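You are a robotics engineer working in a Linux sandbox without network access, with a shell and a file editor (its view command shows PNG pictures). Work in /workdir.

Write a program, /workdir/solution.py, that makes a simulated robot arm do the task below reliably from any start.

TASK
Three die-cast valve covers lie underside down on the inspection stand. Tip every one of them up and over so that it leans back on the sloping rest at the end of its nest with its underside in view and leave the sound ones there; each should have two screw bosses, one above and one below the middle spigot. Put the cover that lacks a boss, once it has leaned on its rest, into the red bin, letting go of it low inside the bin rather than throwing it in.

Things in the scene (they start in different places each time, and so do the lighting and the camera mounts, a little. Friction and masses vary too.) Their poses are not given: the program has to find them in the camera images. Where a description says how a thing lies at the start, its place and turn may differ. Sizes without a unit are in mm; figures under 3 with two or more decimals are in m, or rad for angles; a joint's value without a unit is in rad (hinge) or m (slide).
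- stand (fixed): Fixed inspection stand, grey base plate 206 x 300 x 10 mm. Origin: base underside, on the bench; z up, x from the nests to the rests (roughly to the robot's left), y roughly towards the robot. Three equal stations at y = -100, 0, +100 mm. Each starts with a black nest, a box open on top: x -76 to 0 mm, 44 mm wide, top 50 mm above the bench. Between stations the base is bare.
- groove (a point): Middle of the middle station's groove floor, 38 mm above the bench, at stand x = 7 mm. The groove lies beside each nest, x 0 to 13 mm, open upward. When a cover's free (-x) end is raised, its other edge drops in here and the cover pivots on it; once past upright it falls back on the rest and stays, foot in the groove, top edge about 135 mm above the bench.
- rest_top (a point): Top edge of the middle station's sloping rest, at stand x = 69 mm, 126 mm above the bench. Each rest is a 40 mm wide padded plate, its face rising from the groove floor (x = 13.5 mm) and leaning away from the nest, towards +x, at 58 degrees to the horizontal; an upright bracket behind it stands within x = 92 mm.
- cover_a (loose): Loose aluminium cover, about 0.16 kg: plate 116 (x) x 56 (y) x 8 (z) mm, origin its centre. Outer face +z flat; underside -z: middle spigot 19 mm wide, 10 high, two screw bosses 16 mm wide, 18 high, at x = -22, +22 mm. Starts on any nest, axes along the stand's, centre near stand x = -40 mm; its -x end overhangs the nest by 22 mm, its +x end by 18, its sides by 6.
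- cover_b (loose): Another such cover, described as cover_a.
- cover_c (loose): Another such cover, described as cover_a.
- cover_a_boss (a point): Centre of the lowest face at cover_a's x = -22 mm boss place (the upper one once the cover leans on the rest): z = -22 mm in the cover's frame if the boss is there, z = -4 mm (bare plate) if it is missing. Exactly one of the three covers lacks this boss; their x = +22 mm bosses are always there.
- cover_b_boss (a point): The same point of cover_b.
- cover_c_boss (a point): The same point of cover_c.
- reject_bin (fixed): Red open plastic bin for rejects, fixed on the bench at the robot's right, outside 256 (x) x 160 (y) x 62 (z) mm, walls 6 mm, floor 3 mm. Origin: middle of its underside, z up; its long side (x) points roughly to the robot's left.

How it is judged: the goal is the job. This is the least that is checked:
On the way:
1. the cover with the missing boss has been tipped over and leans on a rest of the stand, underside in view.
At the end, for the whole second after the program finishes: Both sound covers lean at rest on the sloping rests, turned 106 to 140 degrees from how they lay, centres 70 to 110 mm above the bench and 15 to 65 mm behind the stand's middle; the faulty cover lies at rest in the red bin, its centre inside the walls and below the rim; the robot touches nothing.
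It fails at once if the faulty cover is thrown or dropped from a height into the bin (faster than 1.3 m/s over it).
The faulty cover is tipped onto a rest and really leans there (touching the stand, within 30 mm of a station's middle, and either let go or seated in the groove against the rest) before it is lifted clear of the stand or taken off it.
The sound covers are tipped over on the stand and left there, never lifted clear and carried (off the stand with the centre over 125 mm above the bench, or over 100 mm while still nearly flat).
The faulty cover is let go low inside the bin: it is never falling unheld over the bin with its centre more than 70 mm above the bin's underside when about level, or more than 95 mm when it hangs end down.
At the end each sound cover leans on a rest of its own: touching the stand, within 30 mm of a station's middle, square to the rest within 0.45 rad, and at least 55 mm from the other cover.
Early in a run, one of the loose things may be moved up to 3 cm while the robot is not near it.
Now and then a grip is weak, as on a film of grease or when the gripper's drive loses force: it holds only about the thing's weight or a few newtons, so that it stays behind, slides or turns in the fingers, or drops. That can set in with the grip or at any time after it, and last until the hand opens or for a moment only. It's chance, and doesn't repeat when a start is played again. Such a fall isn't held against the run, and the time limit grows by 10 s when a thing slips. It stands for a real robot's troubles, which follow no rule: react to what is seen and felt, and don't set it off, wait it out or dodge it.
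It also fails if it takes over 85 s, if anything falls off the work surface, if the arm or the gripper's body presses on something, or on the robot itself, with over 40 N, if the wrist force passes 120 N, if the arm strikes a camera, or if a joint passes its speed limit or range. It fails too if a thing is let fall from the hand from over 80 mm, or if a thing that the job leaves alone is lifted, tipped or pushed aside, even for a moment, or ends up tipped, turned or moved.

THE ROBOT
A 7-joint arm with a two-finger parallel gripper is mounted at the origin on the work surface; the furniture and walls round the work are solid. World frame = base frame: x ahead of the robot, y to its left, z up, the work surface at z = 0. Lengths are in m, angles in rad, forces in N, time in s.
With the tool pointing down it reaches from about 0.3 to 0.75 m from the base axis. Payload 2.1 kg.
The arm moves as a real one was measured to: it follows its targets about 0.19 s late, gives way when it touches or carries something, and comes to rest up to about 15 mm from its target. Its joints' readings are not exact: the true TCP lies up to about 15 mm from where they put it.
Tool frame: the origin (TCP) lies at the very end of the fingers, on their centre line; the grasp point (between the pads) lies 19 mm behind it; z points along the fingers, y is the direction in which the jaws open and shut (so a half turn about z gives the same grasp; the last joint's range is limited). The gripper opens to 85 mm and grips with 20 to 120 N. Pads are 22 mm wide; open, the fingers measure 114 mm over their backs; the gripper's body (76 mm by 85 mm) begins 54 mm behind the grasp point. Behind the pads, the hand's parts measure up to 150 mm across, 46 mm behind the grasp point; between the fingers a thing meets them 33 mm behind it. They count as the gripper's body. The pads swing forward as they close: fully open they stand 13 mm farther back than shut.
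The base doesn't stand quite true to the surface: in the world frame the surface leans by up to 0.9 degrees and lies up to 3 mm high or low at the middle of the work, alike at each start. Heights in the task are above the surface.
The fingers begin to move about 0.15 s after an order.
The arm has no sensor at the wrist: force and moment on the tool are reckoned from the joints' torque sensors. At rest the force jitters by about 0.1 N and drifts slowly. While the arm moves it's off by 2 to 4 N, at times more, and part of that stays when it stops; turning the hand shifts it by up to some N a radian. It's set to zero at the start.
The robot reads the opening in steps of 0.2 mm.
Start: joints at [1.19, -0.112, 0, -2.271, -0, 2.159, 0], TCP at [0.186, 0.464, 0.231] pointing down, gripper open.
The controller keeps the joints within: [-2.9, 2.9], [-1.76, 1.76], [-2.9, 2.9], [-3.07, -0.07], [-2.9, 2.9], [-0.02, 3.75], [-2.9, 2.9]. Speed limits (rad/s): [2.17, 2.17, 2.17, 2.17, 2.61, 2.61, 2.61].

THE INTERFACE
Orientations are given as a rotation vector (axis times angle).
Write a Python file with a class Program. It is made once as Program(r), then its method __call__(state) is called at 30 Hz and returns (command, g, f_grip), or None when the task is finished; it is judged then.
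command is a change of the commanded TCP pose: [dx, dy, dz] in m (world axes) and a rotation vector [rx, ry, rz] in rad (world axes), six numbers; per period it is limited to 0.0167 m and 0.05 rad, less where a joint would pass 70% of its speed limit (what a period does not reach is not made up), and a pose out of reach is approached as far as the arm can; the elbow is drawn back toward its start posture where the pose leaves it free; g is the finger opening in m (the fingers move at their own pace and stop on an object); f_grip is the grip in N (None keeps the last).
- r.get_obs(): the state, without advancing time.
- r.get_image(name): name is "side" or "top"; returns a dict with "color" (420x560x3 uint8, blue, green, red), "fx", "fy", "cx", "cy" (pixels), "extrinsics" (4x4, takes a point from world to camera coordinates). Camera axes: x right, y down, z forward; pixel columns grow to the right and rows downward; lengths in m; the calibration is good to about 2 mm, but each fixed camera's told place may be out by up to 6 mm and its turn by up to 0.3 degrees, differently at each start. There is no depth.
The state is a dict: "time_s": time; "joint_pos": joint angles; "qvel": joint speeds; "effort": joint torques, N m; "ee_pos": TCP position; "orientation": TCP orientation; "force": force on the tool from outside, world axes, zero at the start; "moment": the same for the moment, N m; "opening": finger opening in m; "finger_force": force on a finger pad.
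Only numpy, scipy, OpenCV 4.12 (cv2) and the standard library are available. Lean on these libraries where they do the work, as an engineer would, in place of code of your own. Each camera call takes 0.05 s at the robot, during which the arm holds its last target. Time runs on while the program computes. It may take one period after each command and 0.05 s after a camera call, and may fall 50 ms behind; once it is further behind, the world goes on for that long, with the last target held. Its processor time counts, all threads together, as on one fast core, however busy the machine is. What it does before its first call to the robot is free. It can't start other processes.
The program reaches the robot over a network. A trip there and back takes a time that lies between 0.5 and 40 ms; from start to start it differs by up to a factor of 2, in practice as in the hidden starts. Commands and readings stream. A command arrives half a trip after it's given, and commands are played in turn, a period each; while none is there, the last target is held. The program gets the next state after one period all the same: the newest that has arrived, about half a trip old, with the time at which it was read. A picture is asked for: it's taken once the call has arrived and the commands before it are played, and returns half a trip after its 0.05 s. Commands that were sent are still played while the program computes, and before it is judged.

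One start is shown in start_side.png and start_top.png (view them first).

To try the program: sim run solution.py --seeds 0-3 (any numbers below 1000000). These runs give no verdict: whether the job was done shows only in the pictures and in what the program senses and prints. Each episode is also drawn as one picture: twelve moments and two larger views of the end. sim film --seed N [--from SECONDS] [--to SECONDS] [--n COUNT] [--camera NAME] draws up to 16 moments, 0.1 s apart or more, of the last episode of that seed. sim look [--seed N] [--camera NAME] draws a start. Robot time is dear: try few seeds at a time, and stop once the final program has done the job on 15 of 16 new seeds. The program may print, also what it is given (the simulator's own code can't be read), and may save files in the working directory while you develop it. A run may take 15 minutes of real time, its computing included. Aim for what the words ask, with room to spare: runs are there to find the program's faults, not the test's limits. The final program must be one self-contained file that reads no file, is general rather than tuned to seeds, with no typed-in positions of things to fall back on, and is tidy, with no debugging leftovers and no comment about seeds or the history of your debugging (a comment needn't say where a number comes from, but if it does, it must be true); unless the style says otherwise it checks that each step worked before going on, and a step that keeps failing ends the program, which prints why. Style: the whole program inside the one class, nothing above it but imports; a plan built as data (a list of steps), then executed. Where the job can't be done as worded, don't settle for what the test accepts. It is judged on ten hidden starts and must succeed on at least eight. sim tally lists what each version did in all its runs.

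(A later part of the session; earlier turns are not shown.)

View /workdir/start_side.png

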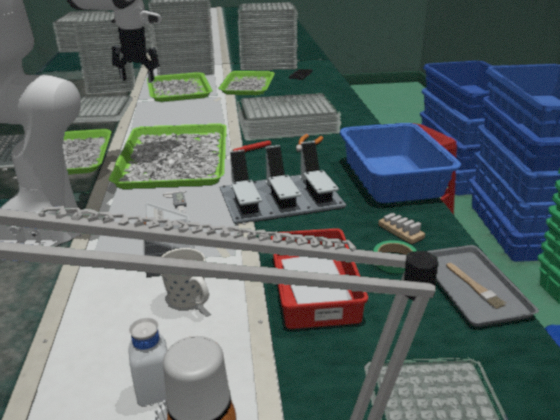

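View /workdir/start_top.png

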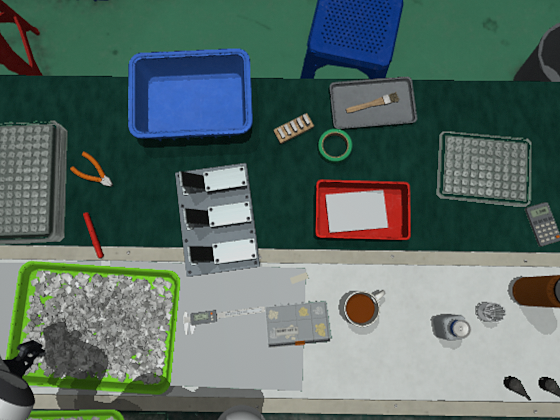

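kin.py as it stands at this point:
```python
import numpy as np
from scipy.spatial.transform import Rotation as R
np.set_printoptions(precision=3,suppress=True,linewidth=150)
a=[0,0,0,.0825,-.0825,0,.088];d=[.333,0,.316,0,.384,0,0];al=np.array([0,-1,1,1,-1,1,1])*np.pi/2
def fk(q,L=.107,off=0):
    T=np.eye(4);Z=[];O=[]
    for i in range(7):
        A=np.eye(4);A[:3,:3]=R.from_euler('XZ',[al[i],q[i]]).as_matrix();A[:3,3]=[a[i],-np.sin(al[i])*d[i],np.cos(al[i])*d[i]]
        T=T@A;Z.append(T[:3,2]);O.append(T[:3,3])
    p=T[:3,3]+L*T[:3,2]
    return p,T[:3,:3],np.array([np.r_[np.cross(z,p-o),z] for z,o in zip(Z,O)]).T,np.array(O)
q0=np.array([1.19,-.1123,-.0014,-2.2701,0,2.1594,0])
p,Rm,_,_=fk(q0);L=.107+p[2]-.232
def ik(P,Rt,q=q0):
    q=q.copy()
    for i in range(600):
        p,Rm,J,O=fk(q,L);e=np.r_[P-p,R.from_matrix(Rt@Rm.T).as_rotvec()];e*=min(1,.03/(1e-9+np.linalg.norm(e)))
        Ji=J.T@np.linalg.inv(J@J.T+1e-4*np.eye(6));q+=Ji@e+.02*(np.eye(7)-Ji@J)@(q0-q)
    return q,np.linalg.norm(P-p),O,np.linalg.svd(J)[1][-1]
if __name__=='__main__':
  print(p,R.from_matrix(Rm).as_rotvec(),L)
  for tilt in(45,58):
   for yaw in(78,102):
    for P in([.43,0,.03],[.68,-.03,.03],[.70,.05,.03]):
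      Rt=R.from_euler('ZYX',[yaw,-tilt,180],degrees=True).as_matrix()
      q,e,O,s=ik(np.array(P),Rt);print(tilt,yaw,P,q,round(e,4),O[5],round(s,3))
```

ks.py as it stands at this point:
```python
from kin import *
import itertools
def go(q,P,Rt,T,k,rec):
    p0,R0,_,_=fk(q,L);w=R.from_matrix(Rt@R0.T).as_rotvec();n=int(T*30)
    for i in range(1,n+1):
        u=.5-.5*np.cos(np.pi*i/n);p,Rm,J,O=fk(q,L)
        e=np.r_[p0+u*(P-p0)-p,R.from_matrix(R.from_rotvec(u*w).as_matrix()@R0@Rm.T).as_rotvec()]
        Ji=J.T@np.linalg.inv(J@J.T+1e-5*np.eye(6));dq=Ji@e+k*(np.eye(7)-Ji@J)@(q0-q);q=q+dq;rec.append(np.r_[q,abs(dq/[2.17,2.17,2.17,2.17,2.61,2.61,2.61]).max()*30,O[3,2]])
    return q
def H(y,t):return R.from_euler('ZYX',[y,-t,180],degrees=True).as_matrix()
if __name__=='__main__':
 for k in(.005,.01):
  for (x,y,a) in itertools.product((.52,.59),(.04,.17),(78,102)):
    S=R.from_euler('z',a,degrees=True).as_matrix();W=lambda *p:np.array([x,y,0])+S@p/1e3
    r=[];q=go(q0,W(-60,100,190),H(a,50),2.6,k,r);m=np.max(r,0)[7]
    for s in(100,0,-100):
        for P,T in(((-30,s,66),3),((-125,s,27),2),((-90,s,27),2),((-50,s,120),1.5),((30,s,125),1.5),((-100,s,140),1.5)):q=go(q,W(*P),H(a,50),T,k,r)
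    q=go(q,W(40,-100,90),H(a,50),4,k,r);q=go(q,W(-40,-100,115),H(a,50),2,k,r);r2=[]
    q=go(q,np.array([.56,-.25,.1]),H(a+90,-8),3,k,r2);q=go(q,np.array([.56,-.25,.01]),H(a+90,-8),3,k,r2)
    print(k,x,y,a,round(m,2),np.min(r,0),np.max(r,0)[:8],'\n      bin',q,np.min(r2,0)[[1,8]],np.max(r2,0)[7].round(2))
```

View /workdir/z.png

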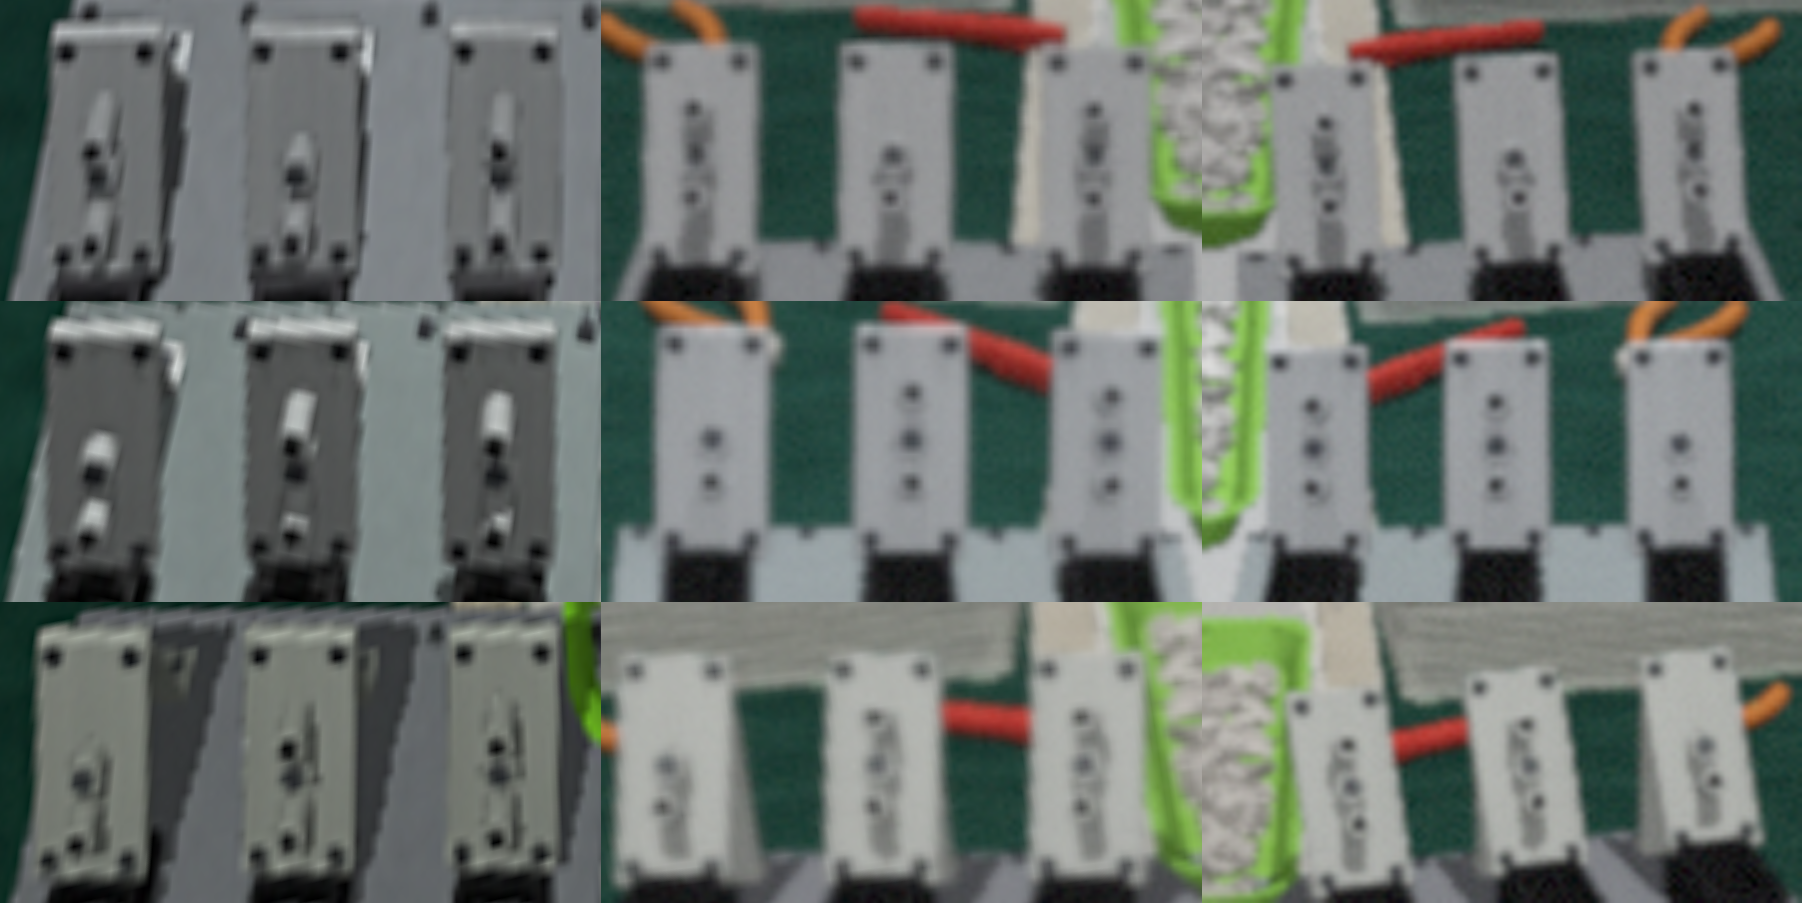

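```bash
cd /workdir; cat > ks2.py <<'E'
from kin import *
from ks import H
import itertools
V=np.array([2.17]*4+[2.61]*3)
def go(q,pts,Rt,v,rec,k=.006):
    p0,R0,_,_=fk(q,L);w=R.from_matrix(Rt@R0.T).as_rotvec();path=np.vstack([p0,pts]);way=np.r_[0,np.cumsum(np.linalg.norm(np.diff(path,axis=0),axis=1))]
    n=int(30*1.57*max(.2,way[-1]/v,np.linalg.norm(w)));m=0
    for i in range(1,n+1):
        u=.5-.5*np.cos(np.pi*i/n);p,Rm,J,O=fk(q,L);P=np.array([np.interp(u*way[-1],way,a) for a in path.T])
        e=np.r_[P-p,R.from_matrix(R.from_rotvec(u*w).as_matrix()@R0@Rm.T).as_rotvec()]
        Ji=J.T@np.linalg.inv(J@J.T+1e-5*np.eye(6));dq=Ji@e+k*(np.eye(7)-Ji@J)@(q0-q);q=q+dq;m=max(m,abs(dq/V).max()*30);rec.append(q)
    return q,round(m,2),round(n/30,1)
for name,pts in dict(a=[(-135,-60,200),(-135,-60,85)],b=[(-60,110,200),(-135,-50,150),(-135,-50,85)],c=[(0,130,200),(-135,60,170),(-135,-50,85)],d=[(-100,80,210),(-135,-50,85)]).items():
  print(name)
  for (x,y,a) in ((.53,.05,80),(.53,.17,80),(.53,.17,100),(.58,.05,100),(.58,.17,100),(.58,.17,80)):
    S=R.from_euler('z',a,degrees=True).as_matrix();W=lambda p:np.array([x,y,0])+np.array(p)@S.T/1e3
    r=[];q,m,T=go(q0,W(pts),H(a,35),.3,r);o=[m,T]
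    for s in(0,-100,100):
        for P in((-130,s,85),(-95,s,22),(-50,s,120),(30,s,125),(-90,s,140)):q,m,_=go(q,W([P]),H(a,35),.2,r);o.append(m)
    o=o[:2]+[max(o[2:])]
    q,m,_=go(q,W([(-130,0,270)]),H(a,45),.25,r);o.append(m)
    q,m,_=go(q,W([(50,100,80)]),H(a,45),.25,r);o.append(m)
    q,m,_=go(q,[W((-60,100,110)),[.55,-.3,.11]],H(90,0),.25,r);o.append(m)
    q,m,_=go(q,[[.55,-.3,.2]],H(90,0),.25,r)
    q,m,T=go(q,[W((-100,60,210)),W((200,60,230))],H(90,0),.35,r);o+=['park',m,T]
    q,m,T=go(q,[W((-60,50,210)),W((-180,0,100))],H(90,0),.3,r);o+=['back',m,T]
    print(x,y,a,*o,np.min(r,0)[[1,3,6]],np.max(r,0)[[1,3]])
E
python3 ks2.py
```

```text
a
0.53 0.05 80 0.88 4.1 0.34 0.33 0.27 0.26 park 0.93 2.6 back 0.56 2.2 [-1.175 -2.703 -1.671] [-0.113 -1.788]
0.53 0.17 80 0.95 3.6 0.35 0.3 0.31 0.38 park 0.31 3.1 back 0.28 2.2 [-0.405 -2.686 -2.57 ] [ 0.627 -1.78 ]
0.53 0.17 100 0.55 3.7 0.37 0.38 0.28 0.21 park 0.29 3.0 back 0.26 2.2 [-0.31  -2.532 -2.597] [ 0.771 -1.591]
0.58 0.05 100 0.57 4.3 0.47 0.47 0.36 0.18 park 0.28 2.4 back 0.31 2.2 [-0.358 -2.563 -2.596] [ 0.977 -1.13 ]
0.58 0.17 100 0.52 3.9 0.43 0.41 0.29 0.18 park 0.26 3.0 back 0.24 2.2 [-0.269 -2.49  -2.512] [ 0.908 -1.32 ]
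0.58 0.17 80 0.54 3.8 0.35 0.3 0.23 0.3 park 0.3 3.1 back 0.29 2.2 [-0.344 -2.576 -2.489] [ 0.718 -1.589]
b
0.53 0.05 80 0.66 3.9 0.36 0.33 0.27 0.26 park 0.91 2.6 back 0.56 2.2 [-1.189 -2.833 -1.612] [-0.113 -1.788]
0.53 0.17 80 0.99 3.4 0.44 0.28 0.32 0.35 park 1.72 3.1 back 0.61 2.2 [-1.07  -2.75  -1.623] [-0.113 -1.752]
0.53 0.17 100 3.28 3.6 0.39 0.36 0.28 0.17 park 0.54 3.0 back 0.5 2.2 [-1.284 -2.698 -1.879] [-0.113 -1.621]
0.58 0.05 100 1.29 4.3 0.47 0.45 0.36 0.14 park 0.26 2.4 back 0.44 2.2 [-1.443 -2.71  -1.817] [-0.113 -1.138]
0.58 0.17 100 1.22 3.8 0.45 0.41 0.29 0.18 park 0.26 3.0 back 0.24 2.2 [-0.41  -2.625 -2.519] [ 0.914 -1.316]
0.58 0.17 80 1.7 3.6 0.37 0.3 0.23 0.3 park 0.3 3.1 back 0.29 2.2 [-0.423 -2.662 -2.491] [ 0.727 -1.589]
c
0.53 0.05 80 0.66 3.9 0.36 0.33 0.27 0.26 park 0.92 2.6 back 0.56 2.2 [-1.184 -2.802 -1.65 ] [-0.113 -1.788]
0.53 0.17 80 0.97 3.3 0.44 0.28 0.32 0.35 park 1.74 3.1 back 0.61 2.2 [-1.062 -2.72  -1.702] [-0.113 -1.752]
0.53 0.17 100 1.62 3.5 0.39 0.36 0.28 0.17 park 0.54 3.0 back 0.5 2.2 [-1.281 -2.694 -1.921] [-0.113 -1.621]
0.58 0.05 100 1.15 4.2 0.47 0.45 0.36 0.14 park 0.26 2.4 back 0.44 2.2 [-1.44  -2.71  -1.836] [-0.113 -1.139]
0.58 0.17 100 0.71 3.7 0.45 0.41 0.29 0.18 park 0.26 3.0 back 0.24 2.2 [-0.383 -2.611 -2.519] [ 0.914 -1.317]
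0.58 0.17 80 1.29 3.5 0.37 0.3 0.23 0.3 park 0.3 3.1 back 0.29 2.2 [-0.341 -2.6   -2.491] [ 0.728 -1.589]
d
0.53 0.05 80 0.63 3.9 0.36 0.33 0.27 0.26 park 0.91 2.6 back 0.56 2.2 [-1.189 -2.822 -1.613] [-0.113 -1.788]
0.53 0.17 80 0.86 3.3 0.44 0.28 0.32 0.35 park 1.72 3.1 back 0.61 2.2 [-1.073 -2.752 -1.616] [-0.113 -1.752]
0.53 0.17 100 2.15 3.5 0.39 0.36 0.28 0.17 park 0.54 3.0 back 0.5 2.2 [-1.279 -2.672 -1.891] [-0.113 -1.621]
0.58 0.05 100 1.04 4.2 0.47 0.45 0.36 0.14 park 0.26 2.4 back 0.44 2.2 [-1.439 -2.686 -1.841] [-0.113 -1.139]
0.58 0.17 100 0.95 3.7 0.45 0.41 0.29 0.18 park 0.26 3.0 back 0.24 2.2 [-0.411 -2.608 -2.52 ] [ 0.915 -1.316]
0.58 0.17 80 2.22 3.5 0.37 0.29 0.27 0.28 park 0.66 3.1 back 0.5 2.2 [-1.167 -2.673 -1.736] [-0.113 -1.548]
```

```bash
cd /workdir; cat > ks3.py <<'E'
exec(open('ks2.py').read().split('for name')[0])
for name,pts in dict(a=[(.36,.15,.27),(.40,-.05,.24)],b=[(.32,.2,.28),(.36,-.08,.26)],c=[(.36,-.08,.28)],d=[(.40,-.10,.28)]).items():
  print(name)
  for (x,y,a) in ((.53,.05,80),(.53,.17,80),(.53,.17,100),(.58,.05,100),(.58,.17,100),(.58,.17,80)):
    S=R.from_euler('z',a,degrees=True).as_matrix();W=lambda p:np.array([x,y,0])+np.array(p)@S.T/1e3
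    r=[];q,m,T=go(q0,pts+[W((-135,-50,85))],H(a,35),.33,r);o=[m,T]
    for s in(0,-100,100):
        for P in((-130,s,85),(-95,s,22),(-50,s,120),(30,s,125),(-90,s,140)):q,m,_=go(q,W([P]),H(a,35),.2,r);o.append(m)
    o=o[:2]+[max(o[2:])]
    q,m,_=go(q,W([(-130,0,270)]),H(a,45),.25,r);o.append(m)
    q,m,_=go(q,W([(50,100,80)]),H(a,45),.25,r);o.append(m)
    q,m,_=go(q,[W((-60,100,110)),[.55,-.3,.11]],H(90,0),.25,r);o.append(m)
    q,m,_=go(q,[[.55,-.3,.2]],H(90,0),.25,r)
    q,m,T=go(q,[[.31,-.1,.28]],H(90,0),.3,r);o+=['park',m,T,q]
    q,m,T=go(q,[W((-180,0,150))],H(90,0),.3,r);o+=['back',m,T]
    print(x,y,a,*o,np.min(r,0)[[1,3,6]],np.max(r,0)[[1,3]])
E
python3 ks3.py
```

```text
a
0.53 0.05 80 0.6 3.7 0.36 0.33 0.27 0.26 park 0.55 1.7 [ 0.621 -1.03  -0.744 -2.629 -0.627  1.71  -1.292] back 0.66 1.2 [-1.201 -2.701 -1.588] [-0.113 -1.788]
0.53 0.17 80 0.6 3.8 0.43 0.28 0.31 0.35 park 0.55 1.7 [ 0.618 -1.028 -0.743 -2.629 -0.625  1.712 -1.294] back 0.69 1.3 [-1.116 -2.717 -1.592] [-0.113 -1.789]
0.53 0.17 100 0.74 4.0 0.39 0.36 0.28 0.17 park 0.52 1.7 [ 0.639 -1.044 -0.755 -2.627 -0.64   1.699 -1.279] back 1.45 1.5 [-1.313 -2.66  -1.678] [-0.113 -1.617]
0.58 0.05 100 0.8 4.1 0.47 0.45 0.36 0.14 park 0.47 1.7 [ 0.667 -1.066 -0.771 -2.624 -0.66   1.68  -1.258] back 0.88 1.7 [-1.449 -2.657 -1.773] [-0.113 -1.137]
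0.58 0.17 100 0.81 4.2 0.45 0.39 0.29 0.13 park 0.49 1.7 [ 0.654 -1.055 -0.763 -2.625 -0.651  1.689 -1.268] back 1.4 1.8 [-1.409 -2.656 -1.661] [-0.113 -1.335]
0.58 0.17 80 0.68 4.0 0.37 0.29 0.27 0.28 park 0.53 1.7 [ 0.631 -1.038 -0.75  -2.628 -0.634  1.704 -1.285] back 1.57 1.5 [-1.219 -2.693 -1.578] [-0.113 -1.758]
b
0.53 0.05 80 0.51 4.0 0.36 0.33 0.27 0.26 park 0.55 1.7 [ 0.622 -1.031 -0.745 -2.629 -0.628  1.71  -1.291] back 0.66 1.2 [-1.222 -2.75  -1.587] [-0.113 -1.788]
0.53 0.17 80 0.53 4.1 0.42 0.28 0.31 0.35 park 0.55 1.7 [ 0.619 -1.029 -0.743 -2.629 -0.625  1.712 -1.293] back 0.69 1.3 [-1.139 -2.748 -1.591] [-0.113 -1.789]
0.53 0.17 100 0.62 4.3 0.39 0.36 0.28 0.17 park 0.51 1.7 [ 0.639 -1.044 -0.755 -2.627 -0.64   1.699 -1.278] back 1.44 1.5 [-1.327 -2.69  -1.604] [-0.113 -1.615]
0.58 0.05 100 0.66 4.4 0.47 0.45 0.36 0.14 park 0.47 1.7 [ 0.667 -1.066 -0.771 -2.624 -0.661  1.68  -1.258] back 0.87 1.7 [-1.459 -2.69  -1.742] [-0.113 -1.136]
0.58 0.17 100 0.67 4.5 0.44 0.39 0.29 0.13 park 0.49 1.7 [ 0.654 -1.055 -0.763 -2.625 -0.651  1.689 -1.268] back 1.4 1.8 [-1.42  -2.689 -1.601] [-0.113 -1.334]
0.58 0.17 80 0.58 4.3 0.37 0.29 0.27 0.28 park 0.53 1.7 [ 0.631 -1.038 -0.75  -2.628 -0.634  1.704 -1.284] back 1.56 1.5 [-1.238 -2.743 -1.578] [-0.113 -1.756]
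c
0.53 0.05 80 0.48 4.0 0.36 0.33 0.27 0.26 park 0.55 1.7 [ 0.622 -1.031 -0.745 -2.629 -0.628  1.71  -1.291] back 0.66 1.2 [-1.231 -2.85  -1.587] [-0.113 -1.788]
0.53 0.17 80 0.49 4.1 0.42 0.28 0.31 0.35 park 0.55 1.7 [ 0.619 -1.029 -0.743 -2.629 -0.626  1.711 -1.293] back 0.69 1.3 [-1.15  -2.847 -1.59 ] [-0.113 -1.789]
0.53 0.17 100 0.57 4.3 0.39 0.36 0.28 0.17 park 0.51 1.7 [ 0.64  -1.044 -0.755 -2.627 -0.64   1.699 -1.278] back 1.44 1.5 [-1.333 -2.807 -1.58 ] [-0.113 -1.614]
0.58 0.05 100 0.6 4.4 0.47 0.45 0.36 0.14 park 0.47 1.7 [ 0.667 -1.066 -0.771 -2.624 -0.661  1.68  -1.258] back 0.87 1.7 [-1.463 -2.805 -1.728] [-0.113 -1.135]
0.58 0.17 100 0.61 4.5 0.44 0.39 0.29 0.13 park 0.49 1.7 [ 0.654 -1.056 -0.763 -2.625 -0.651  1.689 -1.268] back 1.39 1.8 [-1.424 -2.804 -1.585] [-0.113 -1.333]
0.58 0.17 80 0.54 4.3 0.37 0.29 0.27 0.28 park 0.53 1.7 [ 0.632 -1.038 -0.751 -2.628 -0.635  1.704 -1.284] back 1.55 1.5 [-1.246 -2.843 -1.577] [-0.113 -1.756]
d
0.53 0.05 80 0.47 4.1 0.36 0.33 0.27 0.26 park 0.55 1.7 [ 0.622 -1.031 -0.745 -2.629 -0.628  1.71  -1.291] back 0.66 1.2 [-1.222 -2.813 -1.587] [-0.113 -1.788]
0.53 0.17 80 0.46 4.2 0.42 0.28 0.31 0.35 park 0.55 1.7 [ 0.619 -1.029 -0.743 -2.629 -0.625  1.712 -1.293] back 0.69 1.3 [-1.141 -2.809 -1.591] [-0.113 -1.789]
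0.53 0.17 100 0.55 4.4 0.39 0.36 0.28 0.17 park 0.51 1.7 [ 0.64  -1.044 -0.755 -2.627 -0.64   1.699 -1.278] back 1.44 1.5 [-1.33  -2.77  -1.601] [-0.113 -1.615]
0.58 0.05 100 0.62 4.4 0.47 0.45 0.36 0.14 park 0.47 1.7 [ 0.667 -1.066 -0.771 -2.624 -0.661  1.68  -1.258] back 0.87 1.7 [-1.46  -2.769 -1.737] [-0.113 -1.136]
0.58 0.17 100 0.61 4.5 0.44 0.39 0.29 0.13 park 0.49 1.7 [ 0.654 -1.056 -0.763 -2.625 -0.651  1.689 -1.268] back 1.4 1.8 [-1.422 -2.767 -1.594] [-0.113 -1.333]
0.58 0.17 80 0.53 4.3 0.37 0.29 0.27 0.28 park 0.53 1.7 [ 0.631 -1.038 -0.75  -2.628 -0.634  1.704 -1.284] back 1.55 1.5 [-1.239 -2.805 -1.578] [-0.113 -1.756]
```

```bash
cd /workdir; cat > ks4.py <<'E'
exec(open('ks2.py').read().split('for name')[0])
x,y,a=.55,.1,90
for P,t in (((.31,-.1,.28),0),((.31,-.1,.24),35),((.30,-.2,.24),35),((.30,-.25,.25),0),((.32,-.15,.22),35)):
  for (x,y,a) in ((.53,.17,80),(.58,.17,100),(.53,.05,80)):
    S=R.from_euler('z',a,degrees=True).as_matrix();W=lambda p:np.array([x,y,0])+np.array(p)@S.T/1e3
    r=[];q,m,T=go(q0,[(.4,-.1,.28),W((-135,-50,85))],H(a,35),.33,r)
    q,m,_=go(q,W([(50,100,80)]),H(a,45),.05,r)
    q,m,_=go(q,[W((-60,100,110)),[.55,-.3,.11]],H(90,0),.25,r)
    q,m,_=go(q,[[.55,-.3,.16]],H(90,0),.05,r)
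    q,m,T=go(q,[P],H(a,t),.3,r);o=['park',m,T,q,fk(q)[3][[3,5]].ravel(),'back']
    for G,yy,tt in(((-180,0,160),0,0),((-180,100,160),60,0),((-180,-100,160),-60,0),((-40,100,160),0,0),((-20,0,160),0,45)):
        o.append(go(q,[W(G)],H(a+yy,tt),.22,r)[1])
    print(P,t,*o)
E
python3 ks4.py
```

```text
(0.31, -0.1, 0.28) 0 park 0.54 1.7 [ 0.619 -1.029 -0.743 -2.629 -0.625  1.712 -1.119] [-0.163 -0.184  0.548  0.225 -0.124  0.56 ] back 0.37 0.26 0.61 0.3 0.4
(0.31, -0.1, 0.28) 0 park 0.49 1.7 [ 0.686 -1.082 -0.781 -2.621 -0.675  1.667 -1.418] [-0.158 -0.204  0.533  0.227 -0.128  0.56 ] back 0.79 0.42 4.32 0.33 0.45
(0.31, -0.1, 0.28) 0 park 0.54 1.7 [ 0.621 -1.03  -0.744 -2.629 -0.626  1.711 -1.118] [-0.162 -0.185  0.548  0.225 -0.124  0.56 ] back 0.47 0.34 2.36 0.32 0.41
(0.31, -0.1, 0.24) 35 park 0.45 1.7 [ 0.564 -1.179 -1.176 -2.627 -0.429  1.849 -1.448] [-0.196 -0.214  0.483  0.195 -0.252  0.464] back 0.44 0.25 2.0 0.39 0.38
(0.31, -0.1, 0.24) 35 park 0.36 1.7 [ 0.782 -1.15  -1.24  -2.469 -0.444  1.665 -1.673] [-0.142 -0.251  0.486  0.25  -0.266  0.475] back 0.46 0.33 0.59 0.38 0.35
(0.31, -0.1, 0.24) 35 park 0.45 1.7 [ 0.565 -1.181 -1.177 -2.627 -0.43   1.848 -1.446] [-0.196 -0.214  0.482  0.195 -0.252  0.463] back 0.43 0.2 0.91 0.45 0.38
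(0.3, -0.2, 0.24) 35 park 0.51 1.5 [ 0.578 -1.117 -1.287 -2.404 -0.443  1.721 -1.628] [-0.186 -0.216  0.492  0.186 -0.339  0.473] back 0.37 0.26 1.18 0.3 0.32
(0.3, -0.2, 0.24) 35 park 0.4 1.5 [ 0.782 -1.105 -1.338 -2.254 -0.479  1.528 -1.852] [-0.138 -0.25   0.492  0.241 -0.353  0.484] back 0.4 0.31 0.51 0.33 0.3
(0.3, -0.2, 0.24) 35 park 0.51 1.5 [ 0.579 -1.119 -1.287 -2.403 -0.445  1.72  -1.626] [-0.186 -0.216  0.492  0.186 -0.339  0.472] back 0.41 0.18 0.76 0.32 0.3
(0.3, -0.25, 0.25) 0 park 0.64 1.4 [ 0.481 -0.948 -0.998 -2.51  -0.773  1.783 -1.447] [-0.172 -0.168  0.554  0.212 -0.246  0.53 ] back 0.31 0.26 0.85 0.22 0.32
(0.3, -0.25, 0.25) 0 park 0.58 1.4 [ 0.539 -1.021 -1.025 -2.501 -0.829  1.726 -1.749] [-0.176 -0.187  0.535  0.212 -0.25   0.53 ] back 0.55 0.37 0.86 0.27 0.36
(0.3, -0.25, 0.25) 0 park 0.64 1.4 [ 0.483 -0.95  -0.999 -2.51  -0.775  1.782 -1.446] [-0.172 -0.169  0.553  0.212 -0.246  0.53 ] back 0.43 0.25 1.11 0.21 0.31
(0.32, -0.15, 0.22) 35 park 0.48 1.5 [ 0.616 -1.125 -1.292 -2.518 -0.464  1.842 -1.544] [-0.179 -0.224  0.49   0.205 -0.295  0.448] back 0.42 0.24 1.14 0.33 0.33
(0.32, -0.15, 0.22) 35 park 0.38 1.5 [ 0.827 -1.117 -1.347 -2.36  -0.489  1.643 -1.766] [-0.128 -0.258  0.488  0.26  -0.31   0.459] back 0.43 0.31 0.53 0.35 0.31
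(0.32, -0.15, 0.22) 35 park 0.48 1.5 [ 0.617 -1.128 -1.293 -2.518 -0.466  1.841 -1.542] [-0.179 -0.224  0.489  0.205 -0.295  0.448] back 0.45 0.17 0.79 0.37 0.33
```

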